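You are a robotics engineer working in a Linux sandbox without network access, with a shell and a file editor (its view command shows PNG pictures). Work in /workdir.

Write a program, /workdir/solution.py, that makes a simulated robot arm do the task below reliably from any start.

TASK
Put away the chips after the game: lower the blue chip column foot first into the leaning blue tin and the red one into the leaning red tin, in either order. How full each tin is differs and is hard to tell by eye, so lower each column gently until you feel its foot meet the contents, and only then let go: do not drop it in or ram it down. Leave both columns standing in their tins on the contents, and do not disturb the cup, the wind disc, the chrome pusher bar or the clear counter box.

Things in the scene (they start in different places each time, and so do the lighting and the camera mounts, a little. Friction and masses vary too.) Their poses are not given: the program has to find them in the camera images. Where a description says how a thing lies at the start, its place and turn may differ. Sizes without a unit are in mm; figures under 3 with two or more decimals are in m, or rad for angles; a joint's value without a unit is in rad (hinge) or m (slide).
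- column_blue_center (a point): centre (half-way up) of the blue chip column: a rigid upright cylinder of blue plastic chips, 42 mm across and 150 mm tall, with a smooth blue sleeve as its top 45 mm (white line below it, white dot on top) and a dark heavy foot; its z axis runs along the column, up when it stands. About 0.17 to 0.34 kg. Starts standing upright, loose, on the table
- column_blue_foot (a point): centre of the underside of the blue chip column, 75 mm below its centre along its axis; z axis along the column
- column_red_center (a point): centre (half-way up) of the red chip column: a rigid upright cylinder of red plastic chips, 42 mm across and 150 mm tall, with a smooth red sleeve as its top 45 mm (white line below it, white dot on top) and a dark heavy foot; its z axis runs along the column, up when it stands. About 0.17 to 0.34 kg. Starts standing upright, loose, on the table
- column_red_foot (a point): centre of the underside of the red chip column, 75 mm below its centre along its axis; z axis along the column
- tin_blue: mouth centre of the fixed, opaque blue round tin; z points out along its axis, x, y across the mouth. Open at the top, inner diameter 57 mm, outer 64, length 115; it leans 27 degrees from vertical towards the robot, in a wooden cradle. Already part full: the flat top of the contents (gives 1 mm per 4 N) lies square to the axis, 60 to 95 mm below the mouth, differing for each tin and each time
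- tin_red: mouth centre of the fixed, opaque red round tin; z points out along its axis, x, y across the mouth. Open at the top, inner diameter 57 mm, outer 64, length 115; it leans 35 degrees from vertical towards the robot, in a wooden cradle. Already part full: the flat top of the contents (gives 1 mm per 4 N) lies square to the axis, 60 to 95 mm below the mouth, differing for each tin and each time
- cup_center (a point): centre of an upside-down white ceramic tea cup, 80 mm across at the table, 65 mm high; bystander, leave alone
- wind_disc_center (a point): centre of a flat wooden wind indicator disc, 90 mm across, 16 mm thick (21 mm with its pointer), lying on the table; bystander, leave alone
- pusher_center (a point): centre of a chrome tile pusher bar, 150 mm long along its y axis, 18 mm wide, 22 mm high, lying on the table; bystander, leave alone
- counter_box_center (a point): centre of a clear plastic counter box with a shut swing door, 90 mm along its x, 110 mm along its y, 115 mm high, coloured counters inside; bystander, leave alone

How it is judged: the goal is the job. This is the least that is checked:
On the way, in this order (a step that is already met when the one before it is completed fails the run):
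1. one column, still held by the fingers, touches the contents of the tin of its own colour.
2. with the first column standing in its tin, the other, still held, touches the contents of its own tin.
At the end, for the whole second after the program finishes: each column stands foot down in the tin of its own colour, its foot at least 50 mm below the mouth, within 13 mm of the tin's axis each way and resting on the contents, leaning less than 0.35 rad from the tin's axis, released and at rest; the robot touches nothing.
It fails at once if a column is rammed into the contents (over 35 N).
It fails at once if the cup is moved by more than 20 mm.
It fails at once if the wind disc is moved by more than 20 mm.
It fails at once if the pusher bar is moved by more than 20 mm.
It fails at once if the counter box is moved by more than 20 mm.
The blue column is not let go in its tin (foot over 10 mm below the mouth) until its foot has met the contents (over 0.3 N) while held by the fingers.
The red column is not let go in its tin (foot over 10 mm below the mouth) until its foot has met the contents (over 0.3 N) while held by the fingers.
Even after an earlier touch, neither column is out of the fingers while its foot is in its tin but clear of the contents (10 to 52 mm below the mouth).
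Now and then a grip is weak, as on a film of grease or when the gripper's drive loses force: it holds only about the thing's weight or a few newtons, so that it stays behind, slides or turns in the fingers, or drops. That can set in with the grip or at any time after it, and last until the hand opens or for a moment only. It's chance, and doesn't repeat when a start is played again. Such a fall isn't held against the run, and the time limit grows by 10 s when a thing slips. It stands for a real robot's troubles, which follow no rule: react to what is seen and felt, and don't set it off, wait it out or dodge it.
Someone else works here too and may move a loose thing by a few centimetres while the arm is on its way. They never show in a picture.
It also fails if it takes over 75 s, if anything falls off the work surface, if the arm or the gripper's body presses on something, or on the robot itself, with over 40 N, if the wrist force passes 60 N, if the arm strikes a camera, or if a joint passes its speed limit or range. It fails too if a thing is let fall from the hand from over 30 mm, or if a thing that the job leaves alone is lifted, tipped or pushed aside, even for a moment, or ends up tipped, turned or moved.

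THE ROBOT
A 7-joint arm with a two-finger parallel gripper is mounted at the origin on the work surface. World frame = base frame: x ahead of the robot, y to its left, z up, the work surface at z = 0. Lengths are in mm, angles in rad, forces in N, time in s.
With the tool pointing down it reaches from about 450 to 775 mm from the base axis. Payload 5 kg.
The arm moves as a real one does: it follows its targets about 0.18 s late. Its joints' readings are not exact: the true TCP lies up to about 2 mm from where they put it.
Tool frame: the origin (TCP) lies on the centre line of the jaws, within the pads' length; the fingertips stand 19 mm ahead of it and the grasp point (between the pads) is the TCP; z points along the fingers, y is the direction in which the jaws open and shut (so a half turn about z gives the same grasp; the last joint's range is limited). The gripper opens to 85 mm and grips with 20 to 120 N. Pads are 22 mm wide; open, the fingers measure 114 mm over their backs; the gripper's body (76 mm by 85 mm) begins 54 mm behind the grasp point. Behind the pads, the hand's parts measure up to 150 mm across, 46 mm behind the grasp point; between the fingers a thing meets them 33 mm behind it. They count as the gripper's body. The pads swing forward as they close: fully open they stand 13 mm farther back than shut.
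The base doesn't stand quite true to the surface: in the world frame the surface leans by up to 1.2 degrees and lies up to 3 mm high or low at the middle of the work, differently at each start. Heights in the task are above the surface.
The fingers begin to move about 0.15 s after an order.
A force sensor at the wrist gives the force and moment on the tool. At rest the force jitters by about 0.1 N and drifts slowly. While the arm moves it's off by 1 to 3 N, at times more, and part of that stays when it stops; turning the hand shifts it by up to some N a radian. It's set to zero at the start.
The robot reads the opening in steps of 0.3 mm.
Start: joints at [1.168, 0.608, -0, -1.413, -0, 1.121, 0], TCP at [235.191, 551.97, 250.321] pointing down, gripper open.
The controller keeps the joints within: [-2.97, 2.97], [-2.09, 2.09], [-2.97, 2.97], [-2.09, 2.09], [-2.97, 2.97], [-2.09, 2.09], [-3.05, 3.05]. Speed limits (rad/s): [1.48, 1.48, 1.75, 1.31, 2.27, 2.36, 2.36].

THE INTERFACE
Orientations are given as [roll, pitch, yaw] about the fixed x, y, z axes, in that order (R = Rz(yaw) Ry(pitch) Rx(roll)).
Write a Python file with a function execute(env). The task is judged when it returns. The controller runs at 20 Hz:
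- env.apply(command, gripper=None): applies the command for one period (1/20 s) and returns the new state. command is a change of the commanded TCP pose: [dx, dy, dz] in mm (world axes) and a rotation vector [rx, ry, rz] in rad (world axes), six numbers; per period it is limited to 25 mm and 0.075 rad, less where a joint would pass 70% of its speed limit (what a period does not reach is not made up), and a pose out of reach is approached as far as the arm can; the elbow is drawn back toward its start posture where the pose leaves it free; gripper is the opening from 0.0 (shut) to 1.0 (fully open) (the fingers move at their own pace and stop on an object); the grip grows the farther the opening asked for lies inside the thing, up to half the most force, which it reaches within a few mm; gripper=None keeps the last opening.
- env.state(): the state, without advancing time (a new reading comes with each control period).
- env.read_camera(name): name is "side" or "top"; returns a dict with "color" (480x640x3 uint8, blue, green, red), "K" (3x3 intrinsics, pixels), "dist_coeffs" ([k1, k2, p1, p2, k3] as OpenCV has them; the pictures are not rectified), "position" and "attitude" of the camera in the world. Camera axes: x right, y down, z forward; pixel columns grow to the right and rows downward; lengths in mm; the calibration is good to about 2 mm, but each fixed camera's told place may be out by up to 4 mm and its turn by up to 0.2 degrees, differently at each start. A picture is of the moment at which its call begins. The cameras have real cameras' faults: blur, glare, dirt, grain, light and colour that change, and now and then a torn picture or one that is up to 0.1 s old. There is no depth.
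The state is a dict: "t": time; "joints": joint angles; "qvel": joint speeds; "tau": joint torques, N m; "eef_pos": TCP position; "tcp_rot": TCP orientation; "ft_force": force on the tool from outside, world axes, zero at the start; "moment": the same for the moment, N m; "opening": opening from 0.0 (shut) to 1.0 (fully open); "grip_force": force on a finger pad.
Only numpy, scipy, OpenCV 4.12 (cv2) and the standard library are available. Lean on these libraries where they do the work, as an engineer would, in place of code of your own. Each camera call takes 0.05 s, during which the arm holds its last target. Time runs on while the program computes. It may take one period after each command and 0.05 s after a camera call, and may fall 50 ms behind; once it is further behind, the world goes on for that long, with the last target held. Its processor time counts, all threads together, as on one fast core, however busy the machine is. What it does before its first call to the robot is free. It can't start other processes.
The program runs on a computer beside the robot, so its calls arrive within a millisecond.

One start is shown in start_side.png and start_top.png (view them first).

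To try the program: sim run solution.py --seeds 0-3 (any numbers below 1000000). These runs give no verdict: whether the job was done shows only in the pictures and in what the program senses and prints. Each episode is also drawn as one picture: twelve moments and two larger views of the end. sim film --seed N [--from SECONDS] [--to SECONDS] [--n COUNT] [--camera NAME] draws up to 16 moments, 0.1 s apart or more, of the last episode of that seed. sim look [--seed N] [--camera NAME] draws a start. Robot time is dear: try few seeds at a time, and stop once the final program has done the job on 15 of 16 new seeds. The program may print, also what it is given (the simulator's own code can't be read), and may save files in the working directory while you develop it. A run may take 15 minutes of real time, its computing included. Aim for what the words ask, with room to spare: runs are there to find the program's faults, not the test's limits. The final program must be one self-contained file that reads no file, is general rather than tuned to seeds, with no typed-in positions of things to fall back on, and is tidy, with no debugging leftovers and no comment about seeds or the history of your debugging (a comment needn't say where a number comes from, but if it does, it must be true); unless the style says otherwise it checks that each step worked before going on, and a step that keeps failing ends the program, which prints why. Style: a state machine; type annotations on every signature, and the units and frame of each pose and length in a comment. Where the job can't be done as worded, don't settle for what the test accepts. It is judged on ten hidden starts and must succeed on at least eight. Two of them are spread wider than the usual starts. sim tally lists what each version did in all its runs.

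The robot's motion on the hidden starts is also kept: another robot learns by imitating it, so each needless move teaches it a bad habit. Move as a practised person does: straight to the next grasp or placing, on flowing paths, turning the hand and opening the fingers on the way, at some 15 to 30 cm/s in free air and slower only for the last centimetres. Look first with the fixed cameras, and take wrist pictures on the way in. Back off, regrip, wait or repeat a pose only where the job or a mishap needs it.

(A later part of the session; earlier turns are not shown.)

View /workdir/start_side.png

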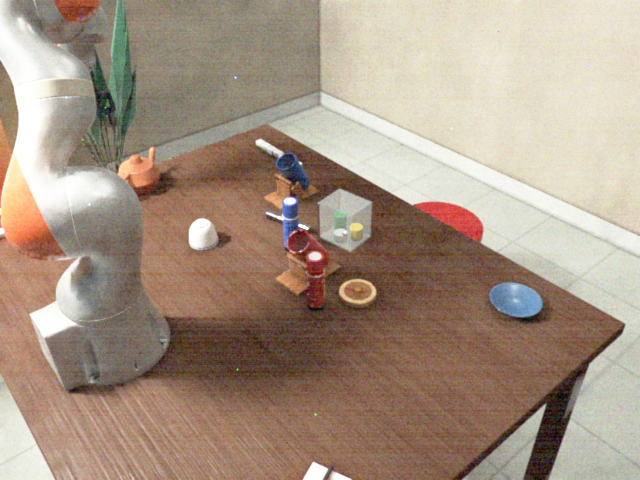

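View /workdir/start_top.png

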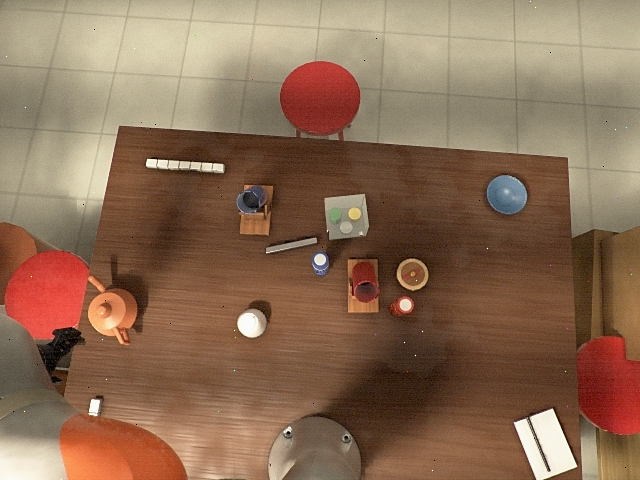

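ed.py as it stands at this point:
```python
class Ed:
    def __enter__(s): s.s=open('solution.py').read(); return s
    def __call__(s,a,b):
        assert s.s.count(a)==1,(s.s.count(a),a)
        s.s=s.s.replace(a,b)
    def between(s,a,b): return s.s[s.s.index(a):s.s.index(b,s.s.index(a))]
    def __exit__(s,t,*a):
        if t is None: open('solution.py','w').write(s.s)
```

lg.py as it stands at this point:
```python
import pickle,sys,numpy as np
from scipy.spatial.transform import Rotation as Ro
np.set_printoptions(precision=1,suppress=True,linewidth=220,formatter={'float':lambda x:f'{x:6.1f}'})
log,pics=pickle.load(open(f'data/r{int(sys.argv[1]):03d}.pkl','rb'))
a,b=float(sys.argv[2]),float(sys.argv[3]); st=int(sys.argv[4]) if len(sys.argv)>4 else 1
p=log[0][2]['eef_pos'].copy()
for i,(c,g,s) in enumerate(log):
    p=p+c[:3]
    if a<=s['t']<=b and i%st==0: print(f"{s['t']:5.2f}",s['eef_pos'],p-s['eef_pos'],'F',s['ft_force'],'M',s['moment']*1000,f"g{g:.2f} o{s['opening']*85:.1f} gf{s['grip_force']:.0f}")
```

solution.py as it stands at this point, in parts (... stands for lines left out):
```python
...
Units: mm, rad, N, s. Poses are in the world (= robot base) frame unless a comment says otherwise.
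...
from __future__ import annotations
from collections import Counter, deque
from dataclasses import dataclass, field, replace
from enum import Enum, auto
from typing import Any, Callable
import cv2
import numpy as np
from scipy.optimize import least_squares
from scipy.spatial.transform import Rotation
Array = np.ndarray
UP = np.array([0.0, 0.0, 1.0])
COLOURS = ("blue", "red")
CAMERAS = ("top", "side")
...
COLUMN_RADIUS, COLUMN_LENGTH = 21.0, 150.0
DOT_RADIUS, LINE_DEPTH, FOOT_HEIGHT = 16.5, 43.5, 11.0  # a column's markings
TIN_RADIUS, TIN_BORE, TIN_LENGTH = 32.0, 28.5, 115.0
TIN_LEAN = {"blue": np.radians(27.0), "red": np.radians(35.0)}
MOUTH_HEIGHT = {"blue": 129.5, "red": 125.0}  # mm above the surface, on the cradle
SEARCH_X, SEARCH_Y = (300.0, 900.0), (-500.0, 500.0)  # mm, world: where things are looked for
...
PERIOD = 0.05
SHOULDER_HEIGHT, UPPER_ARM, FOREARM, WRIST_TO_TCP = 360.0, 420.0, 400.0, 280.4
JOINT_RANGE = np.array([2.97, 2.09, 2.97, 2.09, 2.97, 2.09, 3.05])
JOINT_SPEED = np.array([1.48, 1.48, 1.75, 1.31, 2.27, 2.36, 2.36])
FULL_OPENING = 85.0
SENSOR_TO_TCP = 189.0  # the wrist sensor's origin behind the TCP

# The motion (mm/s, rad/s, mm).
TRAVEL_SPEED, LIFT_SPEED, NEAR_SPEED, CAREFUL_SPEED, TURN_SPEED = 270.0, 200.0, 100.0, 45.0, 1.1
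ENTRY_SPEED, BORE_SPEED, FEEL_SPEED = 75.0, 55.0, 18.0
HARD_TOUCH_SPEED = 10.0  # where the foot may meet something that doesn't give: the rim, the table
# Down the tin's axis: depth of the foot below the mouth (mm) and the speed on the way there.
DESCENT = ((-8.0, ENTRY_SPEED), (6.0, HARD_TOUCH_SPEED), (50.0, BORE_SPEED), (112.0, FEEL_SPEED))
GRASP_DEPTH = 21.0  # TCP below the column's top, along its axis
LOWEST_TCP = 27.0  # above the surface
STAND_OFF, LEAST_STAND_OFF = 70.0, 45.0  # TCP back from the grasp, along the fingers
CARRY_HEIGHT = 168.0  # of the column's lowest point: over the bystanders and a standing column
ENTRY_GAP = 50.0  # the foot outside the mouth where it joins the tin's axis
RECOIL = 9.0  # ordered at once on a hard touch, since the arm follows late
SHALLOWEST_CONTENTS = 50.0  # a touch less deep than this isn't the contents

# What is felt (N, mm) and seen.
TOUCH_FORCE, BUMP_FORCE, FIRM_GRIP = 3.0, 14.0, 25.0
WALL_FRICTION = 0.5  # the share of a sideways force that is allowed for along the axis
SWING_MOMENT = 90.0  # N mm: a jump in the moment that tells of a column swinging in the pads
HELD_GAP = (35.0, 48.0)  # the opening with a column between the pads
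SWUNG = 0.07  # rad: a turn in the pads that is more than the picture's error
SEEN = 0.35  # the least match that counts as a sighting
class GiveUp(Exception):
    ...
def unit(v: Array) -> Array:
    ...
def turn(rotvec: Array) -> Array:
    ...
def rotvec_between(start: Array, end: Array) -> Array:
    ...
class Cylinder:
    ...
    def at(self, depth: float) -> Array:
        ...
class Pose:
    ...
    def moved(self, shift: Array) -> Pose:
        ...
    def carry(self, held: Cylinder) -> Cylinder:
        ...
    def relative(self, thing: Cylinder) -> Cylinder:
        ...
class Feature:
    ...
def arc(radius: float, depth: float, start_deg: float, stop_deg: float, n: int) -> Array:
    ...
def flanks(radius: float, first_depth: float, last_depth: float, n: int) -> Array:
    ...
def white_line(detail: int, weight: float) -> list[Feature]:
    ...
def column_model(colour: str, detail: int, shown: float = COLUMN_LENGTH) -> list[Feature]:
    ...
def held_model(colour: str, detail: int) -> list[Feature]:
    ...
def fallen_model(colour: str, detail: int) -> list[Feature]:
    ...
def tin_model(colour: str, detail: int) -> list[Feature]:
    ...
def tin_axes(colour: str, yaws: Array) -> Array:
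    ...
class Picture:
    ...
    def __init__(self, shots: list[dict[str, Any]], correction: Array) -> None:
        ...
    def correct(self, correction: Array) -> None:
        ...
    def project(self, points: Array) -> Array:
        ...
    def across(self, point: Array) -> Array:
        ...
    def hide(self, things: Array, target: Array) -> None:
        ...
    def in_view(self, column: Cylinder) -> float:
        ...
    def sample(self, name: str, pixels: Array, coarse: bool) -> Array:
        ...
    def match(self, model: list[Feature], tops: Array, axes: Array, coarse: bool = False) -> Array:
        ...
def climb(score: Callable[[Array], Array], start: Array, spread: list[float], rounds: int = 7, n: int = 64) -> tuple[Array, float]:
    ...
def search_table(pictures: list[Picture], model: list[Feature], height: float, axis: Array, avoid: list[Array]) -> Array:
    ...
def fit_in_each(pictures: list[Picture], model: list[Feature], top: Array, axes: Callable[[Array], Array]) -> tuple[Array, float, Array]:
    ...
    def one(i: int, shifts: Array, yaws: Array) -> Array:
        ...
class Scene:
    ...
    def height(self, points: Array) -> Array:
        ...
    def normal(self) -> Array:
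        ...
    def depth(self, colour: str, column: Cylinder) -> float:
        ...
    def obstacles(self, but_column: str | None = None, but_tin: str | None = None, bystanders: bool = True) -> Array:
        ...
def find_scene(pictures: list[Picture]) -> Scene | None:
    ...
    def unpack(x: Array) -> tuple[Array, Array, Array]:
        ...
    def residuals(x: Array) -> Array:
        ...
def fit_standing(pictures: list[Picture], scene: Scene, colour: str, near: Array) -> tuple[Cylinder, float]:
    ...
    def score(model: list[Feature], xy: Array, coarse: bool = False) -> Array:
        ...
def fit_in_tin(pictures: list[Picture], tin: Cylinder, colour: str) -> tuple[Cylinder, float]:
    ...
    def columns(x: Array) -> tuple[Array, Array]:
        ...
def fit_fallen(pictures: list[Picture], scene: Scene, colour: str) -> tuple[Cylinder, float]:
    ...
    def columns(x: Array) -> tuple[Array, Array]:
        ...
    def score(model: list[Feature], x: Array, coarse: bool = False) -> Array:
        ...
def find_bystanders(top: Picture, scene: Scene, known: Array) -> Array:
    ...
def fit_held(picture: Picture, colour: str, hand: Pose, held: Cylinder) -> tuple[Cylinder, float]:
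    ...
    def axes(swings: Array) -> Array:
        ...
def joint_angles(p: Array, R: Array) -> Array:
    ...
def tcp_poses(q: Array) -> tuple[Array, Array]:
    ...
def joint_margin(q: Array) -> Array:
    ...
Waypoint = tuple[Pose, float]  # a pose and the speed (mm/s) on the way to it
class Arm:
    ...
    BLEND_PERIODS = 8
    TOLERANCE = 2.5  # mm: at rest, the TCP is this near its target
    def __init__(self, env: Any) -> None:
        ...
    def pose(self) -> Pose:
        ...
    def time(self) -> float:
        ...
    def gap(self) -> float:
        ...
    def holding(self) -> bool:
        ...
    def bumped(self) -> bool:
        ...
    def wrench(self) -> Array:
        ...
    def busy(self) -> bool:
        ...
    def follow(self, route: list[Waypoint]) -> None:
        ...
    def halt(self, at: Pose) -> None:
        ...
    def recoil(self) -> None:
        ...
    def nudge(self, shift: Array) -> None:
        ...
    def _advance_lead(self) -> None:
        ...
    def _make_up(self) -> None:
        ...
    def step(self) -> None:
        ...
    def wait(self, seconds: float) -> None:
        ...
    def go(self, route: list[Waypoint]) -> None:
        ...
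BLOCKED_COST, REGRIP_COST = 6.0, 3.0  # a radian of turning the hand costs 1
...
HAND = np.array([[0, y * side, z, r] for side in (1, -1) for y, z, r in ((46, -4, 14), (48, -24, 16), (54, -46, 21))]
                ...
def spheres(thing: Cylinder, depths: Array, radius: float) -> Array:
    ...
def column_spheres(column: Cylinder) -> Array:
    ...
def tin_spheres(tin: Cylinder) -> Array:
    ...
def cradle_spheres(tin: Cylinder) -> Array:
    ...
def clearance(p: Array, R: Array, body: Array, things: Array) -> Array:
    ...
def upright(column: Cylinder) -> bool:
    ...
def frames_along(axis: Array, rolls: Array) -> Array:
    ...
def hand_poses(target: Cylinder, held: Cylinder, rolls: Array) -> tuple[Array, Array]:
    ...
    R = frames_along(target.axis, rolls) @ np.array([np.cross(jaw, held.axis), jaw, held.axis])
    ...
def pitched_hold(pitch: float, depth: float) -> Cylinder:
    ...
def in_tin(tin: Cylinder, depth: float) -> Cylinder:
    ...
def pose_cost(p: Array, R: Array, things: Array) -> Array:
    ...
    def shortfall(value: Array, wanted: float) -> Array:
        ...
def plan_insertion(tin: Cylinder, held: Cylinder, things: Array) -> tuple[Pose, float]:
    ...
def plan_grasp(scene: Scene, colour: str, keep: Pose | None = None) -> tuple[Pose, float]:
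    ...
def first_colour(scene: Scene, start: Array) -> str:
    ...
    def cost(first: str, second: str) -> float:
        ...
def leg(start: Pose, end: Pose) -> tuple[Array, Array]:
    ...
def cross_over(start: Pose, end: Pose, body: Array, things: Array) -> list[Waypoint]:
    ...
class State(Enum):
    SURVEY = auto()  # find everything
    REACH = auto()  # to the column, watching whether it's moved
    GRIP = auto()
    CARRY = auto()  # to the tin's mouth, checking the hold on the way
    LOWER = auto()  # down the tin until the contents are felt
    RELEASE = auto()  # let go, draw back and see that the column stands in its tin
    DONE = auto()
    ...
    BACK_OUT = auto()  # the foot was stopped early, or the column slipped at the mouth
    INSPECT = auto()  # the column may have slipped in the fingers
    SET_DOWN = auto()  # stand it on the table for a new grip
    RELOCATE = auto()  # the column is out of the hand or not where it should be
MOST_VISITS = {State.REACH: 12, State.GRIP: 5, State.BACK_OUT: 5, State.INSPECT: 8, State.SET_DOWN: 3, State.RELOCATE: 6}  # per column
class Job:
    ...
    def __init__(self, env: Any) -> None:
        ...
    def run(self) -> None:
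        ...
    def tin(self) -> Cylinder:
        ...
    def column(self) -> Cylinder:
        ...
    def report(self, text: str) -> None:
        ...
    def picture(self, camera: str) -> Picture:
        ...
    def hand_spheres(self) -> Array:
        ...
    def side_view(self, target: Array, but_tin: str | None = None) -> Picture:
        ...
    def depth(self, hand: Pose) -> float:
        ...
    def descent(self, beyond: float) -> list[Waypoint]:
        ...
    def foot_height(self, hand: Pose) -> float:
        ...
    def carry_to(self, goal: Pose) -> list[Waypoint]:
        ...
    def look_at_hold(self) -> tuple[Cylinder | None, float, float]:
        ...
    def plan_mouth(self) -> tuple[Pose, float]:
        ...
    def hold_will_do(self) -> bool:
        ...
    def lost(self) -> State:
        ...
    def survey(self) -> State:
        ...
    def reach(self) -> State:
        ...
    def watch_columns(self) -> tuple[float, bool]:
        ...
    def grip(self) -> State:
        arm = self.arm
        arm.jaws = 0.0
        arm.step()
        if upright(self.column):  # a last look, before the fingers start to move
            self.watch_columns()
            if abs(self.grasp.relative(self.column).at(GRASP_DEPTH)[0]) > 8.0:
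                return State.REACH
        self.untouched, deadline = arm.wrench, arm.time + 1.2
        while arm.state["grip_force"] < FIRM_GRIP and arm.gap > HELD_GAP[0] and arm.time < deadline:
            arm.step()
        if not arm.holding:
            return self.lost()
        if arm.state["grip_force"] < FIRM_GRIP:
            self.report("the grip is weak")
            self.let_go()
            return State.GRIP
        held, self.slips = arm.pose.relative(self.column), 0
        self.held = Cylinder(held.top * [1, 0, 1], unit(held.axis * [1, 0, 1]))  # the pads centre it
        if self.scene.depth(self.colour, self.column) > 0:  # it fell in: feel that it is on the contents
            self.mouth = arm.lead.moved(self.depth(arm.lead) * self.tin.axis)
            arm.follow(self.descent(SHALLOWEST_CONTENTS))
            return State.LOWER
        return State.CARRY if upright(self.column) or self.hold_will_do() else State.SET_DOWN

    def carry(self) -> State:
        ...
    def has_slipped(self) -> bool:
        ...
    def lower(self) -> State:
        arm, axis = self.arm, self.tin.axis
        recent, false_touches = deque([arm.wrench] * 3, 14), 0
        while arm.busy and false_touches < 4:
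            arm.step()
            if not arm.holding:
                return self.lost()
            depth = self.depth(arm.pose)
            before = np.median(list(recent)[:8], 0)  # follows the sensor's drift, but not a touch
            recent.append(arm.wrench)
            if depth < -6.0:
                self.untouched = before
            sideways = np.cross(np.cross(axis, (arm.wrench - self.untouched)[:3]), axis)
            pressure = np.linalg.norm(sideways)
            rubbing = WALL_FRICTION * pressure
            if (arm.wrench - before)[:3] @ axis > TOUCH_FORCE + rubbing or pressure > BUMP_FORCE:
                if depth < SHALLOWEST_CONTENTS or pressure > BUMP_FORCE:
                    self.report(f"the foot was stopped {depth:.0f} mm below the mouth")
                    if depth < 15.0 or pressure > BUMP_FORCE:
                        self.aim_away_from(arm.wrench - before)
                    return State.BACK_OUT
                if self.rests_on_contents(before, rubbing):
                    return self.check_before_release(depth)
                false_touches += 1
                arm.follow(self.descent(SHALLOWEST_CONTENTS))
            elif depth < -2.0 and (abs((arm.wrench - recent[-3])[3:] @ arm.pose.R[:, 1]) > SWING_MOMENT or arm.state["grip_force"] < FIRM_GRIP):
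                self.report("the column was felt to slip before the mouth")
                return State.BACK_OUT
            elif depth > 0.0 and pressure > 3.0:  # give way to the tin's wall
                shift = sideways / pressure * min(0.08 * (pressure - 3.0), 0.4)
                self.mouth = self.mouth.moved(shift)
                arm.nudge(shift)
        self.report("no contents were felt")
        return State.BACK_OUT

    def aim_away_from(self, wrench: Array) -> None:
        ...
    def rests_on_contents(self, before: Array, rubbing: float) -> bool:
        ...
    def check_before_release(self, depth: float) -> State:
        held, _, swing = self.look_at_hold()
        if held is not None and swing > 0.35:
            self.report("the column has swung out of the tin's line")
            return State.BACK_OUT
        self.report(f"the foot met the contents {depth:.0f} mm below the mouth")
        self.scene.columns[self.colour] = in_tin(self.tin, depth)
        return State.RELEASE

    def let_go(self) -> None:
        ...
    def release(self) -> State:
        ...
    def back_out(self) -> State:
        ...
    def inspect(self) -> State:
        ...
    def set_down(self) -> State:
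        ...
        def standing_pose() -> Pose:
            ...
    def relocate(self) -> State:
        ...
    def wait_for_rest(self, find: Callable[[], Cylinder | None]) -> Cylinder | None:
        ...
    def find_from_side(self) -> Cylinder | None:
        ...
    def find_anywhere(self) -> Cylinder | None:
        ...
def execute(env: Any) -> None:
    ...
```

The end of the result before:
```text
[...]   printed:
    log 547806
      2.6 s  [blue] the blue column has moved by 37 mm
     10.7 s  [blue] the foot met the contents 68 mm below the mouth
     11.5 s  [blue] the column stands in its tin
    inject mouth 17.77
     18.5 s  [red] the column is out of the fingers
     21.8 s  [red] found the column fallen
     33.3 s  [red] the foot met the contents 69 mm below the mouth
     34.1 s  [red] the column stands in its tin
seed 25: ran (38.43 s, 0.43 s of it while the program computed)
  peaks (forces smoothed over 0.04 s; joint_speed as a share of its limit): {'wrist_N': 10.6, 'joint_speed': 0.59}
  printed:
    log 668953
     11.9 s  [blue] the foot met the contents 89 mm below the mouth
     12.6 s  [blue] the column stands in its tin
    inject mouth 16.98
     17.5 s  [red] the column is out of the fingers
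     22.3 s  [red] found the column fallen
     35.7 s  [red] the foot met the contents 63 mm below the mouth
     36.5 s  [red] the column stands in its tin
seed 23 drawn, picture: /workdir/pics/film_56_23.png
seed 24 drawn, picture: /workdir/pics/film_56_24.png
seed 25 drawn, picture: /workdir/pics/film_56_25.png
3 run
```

```bash
cd /workdir; python3 - <<'E'
from ed import Ed
with Ed() as r:
    r(r.between('                if depth < SHALLOWEST_CONTENTS or pressure','                false_touches += 1'),'''                if depth < RIM_ZONE or pressure > BUMP_FORCE:
                    self.report(f"the foot was stopped {depth:.0f} mm below the mouth")
                    self.aim_away_from(arm.wrench - before)
                    return State.BACK_OUT
                if depth < SLOW_DEPTH and false_touches == 0:  # early and at speed, as the column has slid: ease off
                    arm.halt(arm.pose.moved(RECOIL / 2 * axis))
                    arm.wait(0.3)
                elif self.rests_on_contents(before, rubbing):
                    return self.check_before_release(depth)
''')
    r("SHALLOWEST_CONTENTS = 50.0  # a touch less deep than this isn't the contents\n","")
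    r.s=r.s.replace('SHALLOWEST_CONTENTS','SLOW_DEPTH').replace('false_touches','doubtful_touches')
    r("# Down the tin's axis:","RIM_ZONE, SLOW_DEPTH = 15.0, 50.0  # below the mouth: a touch is the rim's up to the first; the feeling starts at the second\n# Down the tin's axis:")
    r('(50.0, BORE_SPEED)','(SLOW_DEPTH, BORE_SPEED)')
    r('the foot met the contents {depth:.0f} mm below the mouth','the foot met the contents after {depth:.0f} mm')
E
python3 lg.py 879406 11.3 12.3; python3 lg.py 879406 23.8 25 ; sed -n '/^class Arm/,/^# ---.* planning/p;/^class State/,$p' solution.py
```

```text
11.33 [ 536.4   53.4  160.3] [   0.2   -0.0   -0.5] F [   0.6   -0.1    0.4] M [ -18.8  303.4   21.9] g0.00 o79.5 gf0
11.38 [ 536.5   53.4  160.1] [   0.1   -0.0   -0.3] F [   0.3   -0.7    0.1] M [  -6.3  302.0   18.1] g0.00 o72.8 gf0
11.43 [ 536.5   53.4  160.0] [   0.1   -0.0   -0.2] F [   0.5   -0.5    0.2] M [   2.3  304.1   27.4] g0.00 o65.9 gf0
11.48 [ 536.6   53.4  160.0] [   0.1   -0.0   -0.1] F [   0.3   -0.2    0.3] M [   0.4  306.0   23.4] g0.00 o58.9 gf0
11.53 [ 536.6   53.4  159.9] [   0.0   -0.0   -0.1] F [   0.5   -0.3    0.2] M [  -5.8  307.3   25.9] g0.00 o51.4 gf0
11.58 [ 536.6   53.4  159.9] [   0.0   -0.0   -0.0] F [   0.8   -1.2    0.9] M [ -87.6  250.5    3.7] g0.00 o43.6 gf0
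11.63 [ 536.6   53.4  159.9] [  -0.0    0.0   -0.1] F [  -0.2   -0.7    2.4] M [   2.8  296.0   36.7] g0.00 o40.7 gf61
11.68 [ 536.6   53.4  159.9] [   0.0    0.0   -0.2] F [  -0.2   -0.7    2.6] M [ -58.1  292.5   13.1] g0.00 o40.7 gf61
11.73 [ 536.6   53.4  159.9] [   0.1   -0.0   -0.4] F [  -0.6   -0.8    3.0] M [ -38.7  313.8   14.1] g0.00 o40.7 gf61
11.78 [ 536.7   53.4  159.9] [   0.2    0.0   -0.6] F [  -0.5   -0.7    3.3] M [ -42.6  329.7   12.2] g0.00 o40.7 gf61
11.83 [ 536.7   53.4  159.8] [   0.4   -0.0   -0.9] F [  -0.8   -0.8    3.5] M [ -49.5  351.2   10.4] g0.00 o40.7 gf61
11.88 [ 536.8   53.4  159.6] [   0.5   -0.0   -1.2] F [  -0.9   -0.8    4.4] M [ -72.5  393.2    7.6] g0.00 o40.7 gf61
11.93 [ 537.0   53.4  159.3] [   0.7    0.0   -1.5] F [  -2.0   -0.4    5.7] M [ -97.5  453.2    0.6] g0.00 o40.7 gf61
11.98 [ 537.1   53.4  159.0] [  -0.2   -0.0    0.3] F [  -2.1   -0.9    7.0] M [-119.8  492.6  -10.6] g0.00 o40.7 gf62
12.03 [ 537.2   53.4  158.8] [  -0.2   -0.0    0.5] F [  -2.4   -0.7    7.2] M [-113.5  513.9   -7.2] g0.00 o40.7 gf62
12.08 [ 537.1   53.4  158.9] [  -0.2   -0.0    0.4] F [  -2.1   -0.8    6.8] M [ -94.3  540.5   -1.0] g0.00 o40.7 gf62
12.13 [ 537.1   53.4  159.1] [  -0.1   -0.0    0.2] F [  -2.5   -0.5    6.0] M [ -81.8  574.1   -3.0] g0.00 o40.7 gf62
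12.23 [ 537.0   53.4  159.2] [  -0.0   -0.0    0.0] F [  -2.4   -0.4    5.4] M [ -74.9  574.1    6.1] g1.00 o40.7 gf62
12.28 [ 537.0   53.4  159.3] [   0.0   -0.0    0.0] F [  -2.2   -0.2    5.2] M [ -69.3  563.2   13.0] g1.00 o40.7 gf62
23.83 [ 492.3 -197.5  157.7] [   0.4    0.0   -1.5] F [   0.0   -0.1    0.4] M [ -47.0  257.1    3.6] g0.00 o84.9 gf0
23.88 [ 492.5 -197.5  157.1] [   0.3    0.0   -0.9] F [  -0.0    0.1    0.5] M [ -51.8  268.0    9.4] g0.00 o84.9 gf0
23.93 [ 492.6 -197.5  156.8] [   0.2   -0.0   -0.6] F [  -0.0   -0.1    0.4] M [ -55.2  272.6   14.3] g0.00 o79.5 gf0
23.98 [ 492.6 -197.5  156.5] [   0.1   -0.0   -0.3] F [   0.1   -0.0    0.6] M [ -65.6  269.9    5.7] g0.00 o72.8 gf0
24.03 [ 492.6 -197.5  156.4] [   0.1   -0.0   -0.2] F [   0.3   -0.1    0.6] M [ -53.6  277.7    7.7] g0.00 o65.9 gf0
24.08 [ 492.7 -197.5  156.3] [   0.1   -0.0   -0.1] F [   0.3    0.0    0.6] M [ -60.3  269.0    6.7] g0.00 o58.9 gf0
24.13 [ 492.7 -197.4  156.3] [   0.0   -0.0   -0.1] F [   0.2   -0.0    0.7] M [ -63.7  275.5   10.0] g0.00 o51.4 gf0
24.18 [ 492.7 -197.5  156.3] [   0.0   -0.0   -0.0] F [   0.5   -1.1    1.4] M [-173.3  227.1  -19.7] g0.00 o43.6 gf0
24.23 [ 492.9 -197.7  156.4] [  -0.2    0.2   -0.2] F [   0.3   -2.0    3.8] M [-443.1   75.6 -142.0] g0.00 o40.7 gf60
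24.28 [ 492.9 -197.7  156.4] [  -0.1    0.2   -0.3] F [   0.2   -2.2    3.9] M [-581.9   50.6 -187.0] g0.00 o40.7 gf60
24.33 [ 492.9 -197.7  156.4] [   0.0    0.3   -0.4] F [  -0.3   -2.2    4.6] M [-565.6   96.2 -177.9] g0.00 o40.7 gf60
24.38 [ 492.9 -197.7  156.3] [   0.2    0.3   -0.7] F [  -0.4   -2.4    4.8] M [-568.6  112.1 -169.7] g0.00 o40.7 gf60
24.43 [ 493.0 -197.7  156.2] [   0.4    0.3   -0.9] F [  -0.7   -2.3    5.0] M [-563.8  155.6 -170.7] g0.00 o40.7 gf60
24.48 [ 493.1 -197.7  156.0] [   0.6    0.3   -1.2] F [  -1.0   -2.4    5.5] M [-556.4  198.2 -171.1] g0.00 o40.7 gf61
24.53 [ 493.3 -197.7  155.8] [   0.8    0.4   -1.5] F [  -1.7   -2.5    6.5] M [-568.2  275.0 -181.6] g0.00 o40.7 gf61
24.58 [ 493.5 -197.6  155.5] [   1.0    0.4   -1.8] F [  -2.3   -2.4    8.5] M [-598.8  387.8 -152.4] g0.00 o40.7 gf61
24.63 [ 493.8 -197.6  155.1] [  -0.3   -0.0    0.4] F [  -3.0   -2.5    9.4] M [-610.8  490.3 -156.5] g0.00 o40.7 gf61
24.68 [ 493.9 -197.6  154.9] [  -0.4   -0.0    0.5] F [  -3.0   -1.9    9.2] M [-490.4  534.2 -117.1] g0.00 o40.7 gf61
24.73 [ 493.8 -197.7  155.1] [  -0.3    0.0    0.4] F [  -3.0   -1.2    8.1] M [-387.7  544.0  -72.2] g0.00 o40.7 gf61
24.78 [ 493.7 -197.7  155.2] [  -0.2    0.0    0.2] F [  -2.5   -0.9    7.4] M [-281.3  580.4  -39.0] g0.00 o40.7 gf61
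24.88 [ 493.6 -197.7  155.4] [  -0.0    0.1    0.0] F [  -2.3   -0.4    6.5] M [-183.5  583.6   -1.1] g1.00 o40.7 gf61
24.93 [ 493.5 -197.7  155.5] [  -0.0    0.1   -0.0] F [  -2.6   -0.2    6.3] M [-182.2  582.4   -3.7] g1.00 o40.7 gf61
24.98 [ 493.5 -197.7  155.5] [   0.0    0.1   -0.1] F [  -2.3   -0.5    6.2] M [-181.1  555.7   -0.2] g1.00 o40.7 gf61
class Arm:
    """Follows waypoints. A lead point runs along the straight legs and the arm is sent its moving
    average, which rounds the corners and ramps the speed, also when the route changes on the way."""

    BLEND_PERIODS = 8
    TOLERANCE = 2.5  # mm: at rest, the TCP is this near its target

    def __init__(self, env: Any) -> None:
        self.env = env
        self.state = env.state()
        self.sent = self.lead = self.pose
        self.route: deque[Waypoint] = deque()
        self.trail = deque([self.sent] * self.BLEND_PERIODS, self.BLEND_PERIODS)
        self.jaws = FULL_OPENING  # mm asked for
        self.idle_periods = 0
        self.shortfalls = 0  # on the present route

    @property
    def pose(self) -> Pose:
        return Pose(np.array(self.state["eef_pos"]), Rotation.from_euler("xyz", self.state["tcp_rot"]).as_matrix())

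    @property
    def time(self) -> float:
        return float(self.state["t"])

    @property
    def gap(self) -> float:
        """The opening in mm."""
        return float(self.state["opening"]) * FULL_OPENING

    @property
    def holding(self) -> bool:
        return HELD_GAP[0] < self.gap < HELD_GAP[1]

    @property
    def bumped(self) -> bool:
        return bool(np.linalg.norm(self.state["ft_force"]) > BUMP_FORCE)

    @property
    def wrench(self) -> Array:
        """Force (N) and moment (N mm) on the tool, world axes."""
        return np.r_[self.state["ft_force"], 1000 * np.asarray(self.state["moment"])]

    @property
    def busy(self) -> bool:
        return bool(self.route) or self.trail[0] is not self.lead

    def follow(self, route: list[Waypoint]) -> None:
        self.route, self.shortfalls, self.idle_periods = deque(route), 0, 0

    def halt(self, at: Pose) -> None:
        self.route.clear()
        self.lead = at
        self.trail.extend([at] * self.BLEND_PERIODS)
        self.idle_periods = 0

    def recoil(self) -> None:
        """Give way to a bump at once."""
        self.halt(self.pose.moved(RECOIL * unit(self.wrench[:3])))

    def nudge(self, shift: Array) -> None:
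        """Move the rest of the route (mm)."""
        self.route = deque((pose.moved(shift), speed) for pose, speed in self.route)
        self.lead = self.lead.moved(shift)

    def _advance_lead(self) -> None:
        time_left = PERIOD
        while self.route and time_left > 1e-6:
            (goal, speed), lead = self.route[0], self.lead
            shift, rotvec = goal.p - lead.p, rotvec_between(lead.R, goal.R)
            needed = max(np.linalg.norm(shift) / speed, np.linalg.norm(rotvec) / TURN_SPEED, 1e-6)
            probe = min(1.0, PERIOD / needed)
            q = joint_angles(np.array([lead.p, lead.p + probe * shift]), np.array([lead.R, turn(probe * rotvec) @ lead.R]))
            change = np.abs((q[1] - q[0] + np.pi) % (2 * np.pi) - np.pi)
            needed = max(needed, np.max(change / (0.6 * JOINT_SPEED)) / probe)
            if needed <= time_left:
                self.lead = self.route.popleft()[0]
            else:
                self.lead = Pose(lead.p + time_left / needed * shift, turn(time_left / needed * rotvec) @ lead.R)
            time_left -= needed
        self.trail.append(self.lead)

    def _make_up(self) -> None:
        """The arm is at rest off its target, so the controller cut a command short: go the rest."""
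        self.shortfalls += 1
        if self.shortfalls > 3:
            raise GiveUp("the arm doesn't get to where it is sent")
        goal, self.sent = self.lead, self.pose
        self.halt(self.sent)
        self.route.append((goal, NEAR_SPEED))

    def step(self) -> None:
        """One control period."""
        self.idle_periods = 0 if self.busy else self.idle_periods + 1
        if self.idle_periods == 14 and np.linalg.norm(self.pose.p - self.lead.p) > self.TOLERANCE:
            self._make_up()
        self._advance_lead()
        shift = np.mean([pose.p for pose in self.trail], 0) - self.sent.p
        rotvec = np.mean([rotvec_between(self.sent.R, pose.R) for pose in self.trail], 0)
        self.state = self.env.apply(np.r_[shift, rotvec], gripper=self.jaws / FULL_OPENING)
        self.sent = Pose(self.sent.p + shift, turn(rotvec) @ self.sent.R)

    def wait(self, seconds: float) -> None:
        for _ in range(round(seconds / PERIOD)):
            self.step()

    def go(self, route: list[Waypoint]) -> None:
        """Follow a route and come to rest, at its end or at a bump that is new."""
        self.follow(route)
        was_free = False
        while self.idle_periods < 5 or np.linalg.norm(self.pose.p - self.lead.p) > self.TOLERANCE:
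            self.step()
            if was_free and self.bumped:
                self.recoil()
            was_free = not self.bumped


# ---------------------------------------------------------------- planning
class State(Enum):
    SURVEY = auto()  # find everything
    REACH = auto()  # to the column, watching whether it's moved
    GRIP = auto()
    CARRY = auto()  # to the tin's mouth, checking the hold on the way
    LOWER = auto()  # down the tin until the contents are felt
    RELEASE = auto()  # let go, draw back and see that the column stands in its tin
    DONE = auto()
    # After a mishap:
    BACK_OUT = auto()  # the foot was stopped early, or the column slipped at the mouth
    INSPECT = auto()  # the column may have slipped in the fingers
    SET_DOWN = auto()  # stand it on the table for a new grip
    RELOCATE = auto()  # the column is out of the hand or not where it should be


MOST_VISITS = {State.REACH: 12, State.GRIP: 5, State.BACK_OUT: 5, State.INSPECT: 8, State.SET_DOWN: 3, State.RELOCATE: 6}  # per column


class Job:
    """The state machine: each state is the method of its name and returns the next state."""

    scene: Scene
    colour: str  # of the column being put away
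    held: Cylinder  # that column, tool frame
    untouched: Array  # the wrench (N, N mm) when nothing pushes on it
    mouth: Pose  # of the TCP with the column's foot in the tin's mouth

    def __init__(self, env: Any) -> None:
        self.env, self.arm = env, Arm(env)
        self.grasp: Pose | None = None
        self.placed: list[str] = []
        self.visits: Counter[State] = Counter()
        self.slips = 0  # seen during the present grip

    def run(self) -> None:
        state = State.SURVEY
        while state is not State.DONE:
            self.visits[state] += 1
            if self.visits[state] > MOST_VISITS.get(state, np.inf):
                raise GiveUp(f"{state.name} keeps recurring for the {self.colour} column")
            state = getattr(self, state.name.lower())()

    # -- helpers

    @property
    def tin(self) -> Cylinder:
        return self.scene.tins[self.colour]

    @property
    def column(self) -> Cylinder:
        """Where the column was last seen out of the hand."""
        return self.scene.columns[self.colour]

    def report(self, text: str) -> None:
        print(f"{self.arm.time:5.1f} s  [{self.colour}] {text}")

    def picture(self, camera: str) -> Picture:
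        return Picture([self.env.read_camera(camera)], self.scene.corrections[camera])

    def hand_spheres(self) -> Array:
        hand = self.arm.pose
        return np.c_[hand.p + HAND[:, :3] @ hand.R.T, HAND[:, 3]]

    def side_view(self, target: Array, but_tin: str | None = None) -> Picture:
        """A side picture without the parts where the hand or a known thing is in front of a target (mm)."""
        picture = self.picture("side")
        picture.hide(np.r_[self.hand_spheres(), self.scene.obstacles(self.colour, but_tin, bystanders=False)], target)
        return picture

    def depth(self, hand: Pose) -> float:
        """How far (mm) the held column's foot is past the mouth, along the tin's axis."""
        return float((self.tin.top - hand.carry(self.held).at(COLUMN_LENGTH)) @ self.tin.axis)

    def descent(self, beyond: float) -> list[Waypoint]:
        return [(self.mouth.moved(-depth * self.tin.axis), speed) for depth, speed in DESCENT if depth > beyond]

    def foot_height(self, hand: Pose) -> float:
        """Of the held column's lowest point above the surface (mm)."""
        column = hand.carry(self.held)
        ends = np.array([column.top, column.at(COLUMN_LENGTH)])
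        return float(np.min(ends[:, 2] - self.scene.height(ends)) - COLUMN_RADIUS * np.linalg.norm(column.axis[:2]))

    def carry_to(self, goal: Pose) -> list[Waypoint]:
        """Straight up to the carrying height, then over the things to a goal."""
        lifted = self.arm.lead.moved(max(CARRY_HEIGHT - self.foot_height(self.arm.lead), 0.0) * UP)
        return cross_over(lifted, goal, np.r_[HAND, column_spheres(self.held)], self.scene.obstacles(but_column=self.colour))

    def look_at_hold(self) -> tuple[Cylinder | None, float, float]:
        """The column in the tool frame (None if unseen), and how far it has slid out (mm) and swung (rad)."""
        held, quality = fit_held(self.picture("side"), self.colour, self.arm.pose, self.held)
        if quality < SEEN:
            return None, 0.0, 0.0
        slide = self.held.top @ self.held.axis - held.top @ held.axis
        return held, float(slide), float(np.linalg.norm(np.cross(held.axis, self.held.axis)))

    def plan_mouth(self) -> tuple[Pose, float]:
        return plan_insertion(self.tin, self.held, self.scene.obstacles(but_column=self.colour, but_tin=self.colour))

    def hold_will_do(self) -> bool:
        """Whether the column is held by its sleeve, and at an angle at which the arm can lower it."""
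        return 8.0 < self.held.top @ self.held.axis < GRASP_DEPTH + 7.0 and self.plan_mouth()[1] < REGRIP_COST

    def lost(self) -> State:
        self.report("the column is out of the fingers")
        self.arm.halt(self.arm.sent)
        return State.RELOCATE

    # -- states

    def survey(self) -> State:
        for _ in range(3):
            shots = [[self.env.read_camera(camera) for camera in CAMERAS] for _ in range(3)]
            scene = find_scene([Picture(list(series), np.zeros(6)) for series in zip(*shots)])
< truncated lines 274-313 >
... return State.RELOCATE
            if moved > 0.0:
                if distance < STAND_OFF and moved > 12.0:
                    arm.halt(arm.pose)
                return State.REACH
        return State.GRIP

    def watch_columns(self) -> tuple[float, bool]:
        """Bring the standing columns' places up to date from one side picture. Returns the farthest
        that one has moved (mm), and whether the column to be gripped is plainly not there."""
        scene, picture, farthest, missing = self.scene, self.picture("side"), 0.0, False
        for colour, last in list(scene.columns.items()):
            if not upright(last):
                continue
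            picture.hide(np.r_[self.hand_spheres(), scene.obstacles(but_column=colour, bystanders=False)], last.top)
            column, quality = fit_standing([picture], scene, colour, last.top)
            moved = float(np.linalg.norm(column.top - last.top))
            if colour == self.colour:
                missing = quality < SEEN and picture.in_view(last) > 0.6
            if moved > 4.5 and quality > (SEEN if colour == self.colour else 2 * SEEN):
                self.report(f"the {colour} column has moved by {moved:.0f} mm")
                scene.columns[colour], farthest = column, max(farthest, moved)
        return farthest, missing

    def grip(self) -> State:
        arm = self.arm
        arm.jaws = 0.0
        arm.step()
        if upright(self.column):  # a last look, before the fingers start to move
            self.watch_columns()
            if abs(self.grasp.relative(self.column).at(GRASP_DEPTH)[0]) > 8.0:
                return State.REACH
        self.untouched, deadline = arm.wrench, arm.time + 1.2
        while arm.state["grip_force"] < FIRM_GRIP and arm.gap > HELD_GAP[0] and arm.time < deadline:
            arm.step()
        if not arm.holding:
            return self.lost()
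        if arm.state["grip_force"] < FIRM_GRIP:
            self.report("the grip is weak")
            self.let_go()
            return State.GRIP
        held, self.slips = arm.pose.relative(self.column), 0
        self.held = Cylinder(held.top * [1, 0, 1], unit(held.axis * [1, 0, 1]))  # the pads centre it
        if self.scene.depth(self.colour, self.column) > 0:  # it fell in: feel that it is on the contents
            self.mouth = arm.lead.moved(self.depth(arm.lead) * self.tin.axis)
            arm.follow(self.descent(SLOW_DEPTH))
            return State.LOWER
        return State.CARRY if upright(self.column) or self.hold_will_do() else State.SET_DOWN

    def carry(self) -> State:
        arm, axis = self.arm, self.tin.axis
        self.mouth, _ = self.plan_mouth()
        entry = self.mouth.moved(ENTRY_GAP * axis)
        if np.linalg.norm(arm.lead.p - entry.p) < 40.0 and np.linalg.norm(rotvec_between(arm.lead.R, entry.R)) < 0.15:
            arm.follow([(self.mouth.moved(22.0 * axis), ENTRY_SPEED)] + self.descent(-ENTRY_GAP))
            return State.LOWER
        arm.follow(self.carry_to(entry) + self.descent(-ENTRY_GAP))

        lifting = self.foot_height(arm.pose) < 40.0
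        while np.linalg.norm(arm.pose.p - self.mouth.p) > 34.0:
            arm.step()
            if not arm.holding:
                return self.lost()
            if arm.bumped or len(arm.route) < len(DESCENT) - 1:
                self.report("the way to the tin is blocked")
                arm.recoil()
                return State.INSPECT
            if lifting and self.foot_height(arm.pose) > 60.0:
                lifting = False
                # On the way up a picture that is late looks like a slide, so a slip must show twice.
                if arm.state["grip_force"] < FIRM_GRIP or all(self.has_slipped() for _ in range(2)):
                    arm.halt(arm.sent)
                    return State.INSPECT

        held, slide, swing = self.look_at_hold()
        if held is None or slide > 8.0 or swing > SWUNG or not upright(self.column):  # a fallen one is gripped less exactly
            arm.halt(arm.pose)
            return State.INSPECT
        held = Cylinder(held.at(-min(slide, 0.0)), held.axis)  # it only seems to rise in a picture that is late
        shift = arm.pose.carry(self.held).at(COLUMN_LENGTH) - arm.pose.carry(held).at(COLUMN_LENGTH)
        self.held, self.mouth = held, self.mouth.moved(shift)
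        arm.nudge(shift)
        return State.LOWER

    def has_slipped(self) -> bool:
        _, slide, swing = self.look_at_hold()
        return slide > 12.0 or swing > 0.2

    def lower(self) -> State:
        arm, axis = self.arm, self.tin.axis
        recent, doubtful_touches = deque([arm.wrench] * 3, 14), 0
        while arm.busy and doubtful_touches < 4:
            arm.step()
            if not arm.holding:
                return self.lost()
            depth = self.depth(arm.pose)
            before = np.median(list(recent)[:8], 0)  # follows the sensor's drift, but not a touch
            recent.append(arm.wrench)
            if depth < -6.0:
                self.untouched = before
            sideways = np.cross(np.cross(axis, (arm.wrench - self.untouched)[:3]), axis)
            pressure = np.linalg.norm(sideways)
            rubbing = WALL_FRICTION * pressure
            if (arm.wrench - before)[:3] @ axis > TOUCH_FORCE + rubbing or pressure > BUMP_FORCE:
                if depth < RIM_ZONE or pressure > BUMP_FORCE:
                    self.report(f"the foot was stopped {depth:.0f} mm below the mouth")
                    self.aim_away_from(arm.wrench - before)
                    return State.BACK_OUT
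                if depth < SLOW_DEPTH and doubtful_touches == 0:  # early and at speed, as the column has slid: ease off
                    arm.halt(arm.pose.moved(RECOIL / 2 * axis))
                    arm.wait(0.3)
                elif self.rests_on_contents(before, rubbing):
                    return self.check_before_release(depth)
                doubtful_touches += 1
                arm.follow(self.descent(SLOW_DEPTH))
            elif depth < -2.0 and (abs((arm.wrench - recent[-3])[3:] @ arm.pose.R[:, 1]) > SWING_MOMENT or arm.state["grip_force"] < FIRM_GRIP):
                self.report("the column was felt to slip before the mouth")
                return State.BACK_OUT
            elif depth > 0.0 and pressure > 3.0:  # give way to the tin's wall
                shift = sideways / pressure * min(0.08 * (pressure - 3.0), 0.4)
                self.mouth = self.mouth.moved(shift)
                arm.nudge(shift)
        self.report("no contents were felt")
        return State.BACK_OUT

    def aim_away_from(self, wrench: Array) -> None:
        """Shift the tin's believed place away from the side on which a wrench (N, N mm) met the foot."""
        hand, axis = self.arm.pose, self.tin.axis
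        lever = hand.carry(self.held).at(COLUMN_LENGTH) - (hand.p - SENSOR_TO_TCP * hand.R[:, 2])
        about_foot = wrench[3:] - np.cross(lever, wrench[:3])
        away = np.cross(about_foot, axis) / COLUMN_RADIUS + np.cross(np.cross(axis, wrench[:3]), axis)
        self.scene.tins[self.colour] = Cylinder(self.tin.top + 5.5 * unit(away), axis)

    def rests_on_contents(self, before: Array, rubbing: float) -> bool:
        """Stop, and feel whether the push along the axis lasts and is more than the wall's rubbing (N)."""
        self.arm.halt(self.arm.pose)
        self.arm.wait(0.2)
        return bool((self.arm.wrench - before)[:3] @ self.tin.axis > 0.6 * TOUCH_FORCE + rubbing)

    def check_before_release(self, depth: float) -> State:
        held, _, swing = self.look_at_hold()
        if held is not None and swing > 0.35:
            self.report("the column has swung out of the tin's line")
            return State.BACK_OUT
        self.report(f"the foot met the contents after {depth:.0f} mm")
        self.scene.columns[self.colour] = in_tin(self.tin, depth)
        return State.RELEASE

    def let_go(self) -> None:
        self.arm.jaws = FULL_OPENING
        deadline = self.arm.time + 1.5
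        while self.arm.gap < 58.0:
            self.arm.step()
            if self.arm.time > deadline:
                raise GiveUp("the fingers don't open")

    def release(self) -> State:
        arm = self.arm
        self.let_go()
        arm.follow([(arm.lead.moved(-STAND_OFF * arm.lead.R[:, 2]), LIFT_SPEED)])
        while arm.route:
            arm.step()
        for _ in range(4):
            column, quality = fit_in_tin([self.side_view(self.column.top, self.colour)], self.tin, self.colour)
            if quality > SEEN:
                break
            arm.wait(0.2)
        else:
            self.report("the column isn't to be seen in its tin")
            return State.RELOCATE
        self.report("the column stands in its tin")
        self.scene.columns[self.colour] = column
        self.placed.append(self.colour)
        if len(self.placed) == len(COLOURS):
            arm.go([])
            return State.DONE
        self.colour = next(colour for colour in COLOURS if colour not in self.placed)
        self.grasp, self.visits = None, Counter()
        return State.REACH

    def back_out(self) -> State:
        arm, axis, hand = self.arm, self.tin.axis, self.arm.pose
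        arm.halt(hand.moved(RECOIL * axis))
        arm.go([(hand.moved(max(self.depth(hand) + 25.0, RECOIL) * axis), ENTRY_SPEED)])
        return State.INSPECT

    def inspect(self) -> State:
        """Look at the hold with the arm at rest: go on with it as it is now, or set the column down."""
        arm = self.arm
        arm.go([])
        if not arm.holding:
            return self.lost()
        held, slide, swing = self.look_at_hold()
        if held is not None:
            self.held = held
        if slide > 6.0 or swing > SWUNG:
            self.report(f"the column has slid by {slide:.0f} mm and swung by {np.degrees(swing):.0f} degrees")
            self.slips += 1
        secure = arm.state["grip_force"] > FIRM_GRIP and self.slips < 2
        return State.CARRY if secure and (self.slips == 0 or self.hold_will_do()) else State.SET_DOWN

    def set_down(self) -> State:
        """Stand the column where it was picked up."""
        arm, normal = self.arm, self.scene.normal()
        self.report("setting the column down for a new grip")
        spot = self.column.at(COLUMN_LENGTH / 2)
        standing = Cylinder(np.r_[spot[:2], self.scene.height(spot)] + COLUMN_LENGTH * normal, normal)

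        def standing_pose() -> Pose:
            p, R = hand_poses(standing, self.held, np.radians(np.arange(-180.0, 180.0, 5.0)))
            cost = pose_cost(p, R, self.scene.obstacles(but_column=self.colour)) + Rotation.from_matrix(R @ arm.lead.R.T).magnitude()
            return Pose(p[np.argmin(cost)], R[np.argmin(cost)])

        goal = standing_pose()
        over_spot = np.linalg.norm((arm.lead.p - goal.p)[:2]) < 25.0
        arm.go(([] if over_spot else self.carry_to(goal.moved(CARRY_HEIGHT * UP))) + [(goal.moved(35.0 * UP), LIFT_SPEED)])
        if not arm.holding:
            return self.lost()
        self.held = self.look_at_hold()[0] or self.held
        goal, before = standing_pose(), arm.wrench
        arm.follow([(goal.moved(9.0 * UP), ENTRY_SPEED), (goal.moved(-25.0 * UP), HARD_TOUCH_SPEED)])
        while (arm.wrench - before)[2] < TOUCH_FORCE or self.foot_height(arm.pose) > 20.0:
            if not arm.holding:
                return self.lost()
            if not arm.busy:
                raise GiveUp("the table isn't felt under the column")
            arm.step()
        arm.halt(arm.pose.moved(1.5 * UP))
        self.let_go()
        self.scene.columns[self.colour] = standing
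        return State.RELOCATE

    def relocate(self) -> State:
        """Find the column: from where the hand is if it stands or is in its tin, else with the arm aside."""
        arm, scene = self.arm, self.scene
        self.grasp = None
        self.let_go()
        low = arm.lead.p[2] < COLUMN_LENGTH + LEAST_STAND_OFF  # the fingers may be round it, and hide it
        arm.go([(arm.lead.moved(-35.0 * arm.lead.R[:, 2]), NEAR_SPEED)] if low else [])
        column = self.wait_for_rest(self.find_from_side)
        if column is None:
            place = arm.lead.p
            bearing = max(np.arctan2(place[1], place[0]) + 0.55, 0.7)
            aside = Pose(np.array([560.0 * np.cos(bearing), 560.0 * np.sin(bearing), 290.0]), np.diag([1.0, -1.0, -1.0]))
            raised = arm.lead.moved(max(CARRY_HEIGHT + 40.0 - place[2], 0.0) * UP)
            arm.go(cross_over(raised, aside, HAND, scene.obstacles(but_column=self.colour)))
            column = self.wait_for_rest(self.find_anywhere)
        if column is None:
            raise GiveUp(f"the {self.colour} column can't be found at rest")
        scene.columns[self.colour] = column
        self.report("found the column " + ("in its tin" if scene.depth(self.colour, column) > 0 else "standing" if upright(column) else "fallen"))
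        return State.REACH

    def wait_for_rest(self, find: Callable[[], Cylinder | None]) -> Cylinder | None:
        """The column once two looks agree; None after two looks running without it."""
        last, deadline = find(), self.arm.time + 12.0
        while self.arm.time < deadline:
            self.arm.wait(0.2)
            column = find()
            if column is None and last is None:
                break
            if column and last and np.linalg.norm(column.top - last.top) < 3.5:
                return column
            last = column
        return None

    def find_from_side(self) -> Cylinder | None:
        fits = [fit_in_tin([self.side_view(self.tin.at(-60.0), self.colour)], self.tin, self.colour),
                fit_standing([self.side_view(self.column.top)], self.scene, self.colour, self.column.top)]
        column, quality = max(fits, key=lambda fit: fit[1])
        return column if quality > 2 * SEEN else None

    def find_anywhere(self) -> Cylinder | None:
        scene, pictures = self.scene, [self.picture(camera) for camera in CAMERAS]
        fits = [fit_in_tin(pictures, self.tin, self.colour)]
        known = np.r_[self.hand_spheres(), scene.obstacles(but_column=self.colour, bystanders=False)]
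        for picture in pictures:
            picture.hide(known, 2 * self.tin.top - picture.position)
        fallen, quality = fit_fallen(pictures, scene, self.colour)
        fits.append((fallen, 1.3 * quality))  # its model has fewer features to score with
        fits.append(fit_standing(pictures, scene, self.colour, fallen.at(COLUMN_LENGTH / 2)))
        column, quality = max(fits, key=lambda fit: fit[1])
        if quality < SEEN:
            return None
        scene.bystanders = find_bystanders(pictures[0], scene, np.r_[known, column_spheres(column)] + [0, 0, 0, 6.0])
        return column


def execute(env: Any) -> None:
    try:
        Job(env).run()
    except GiveUp as reason:
        print(f"Stopped: {reason}.")
```

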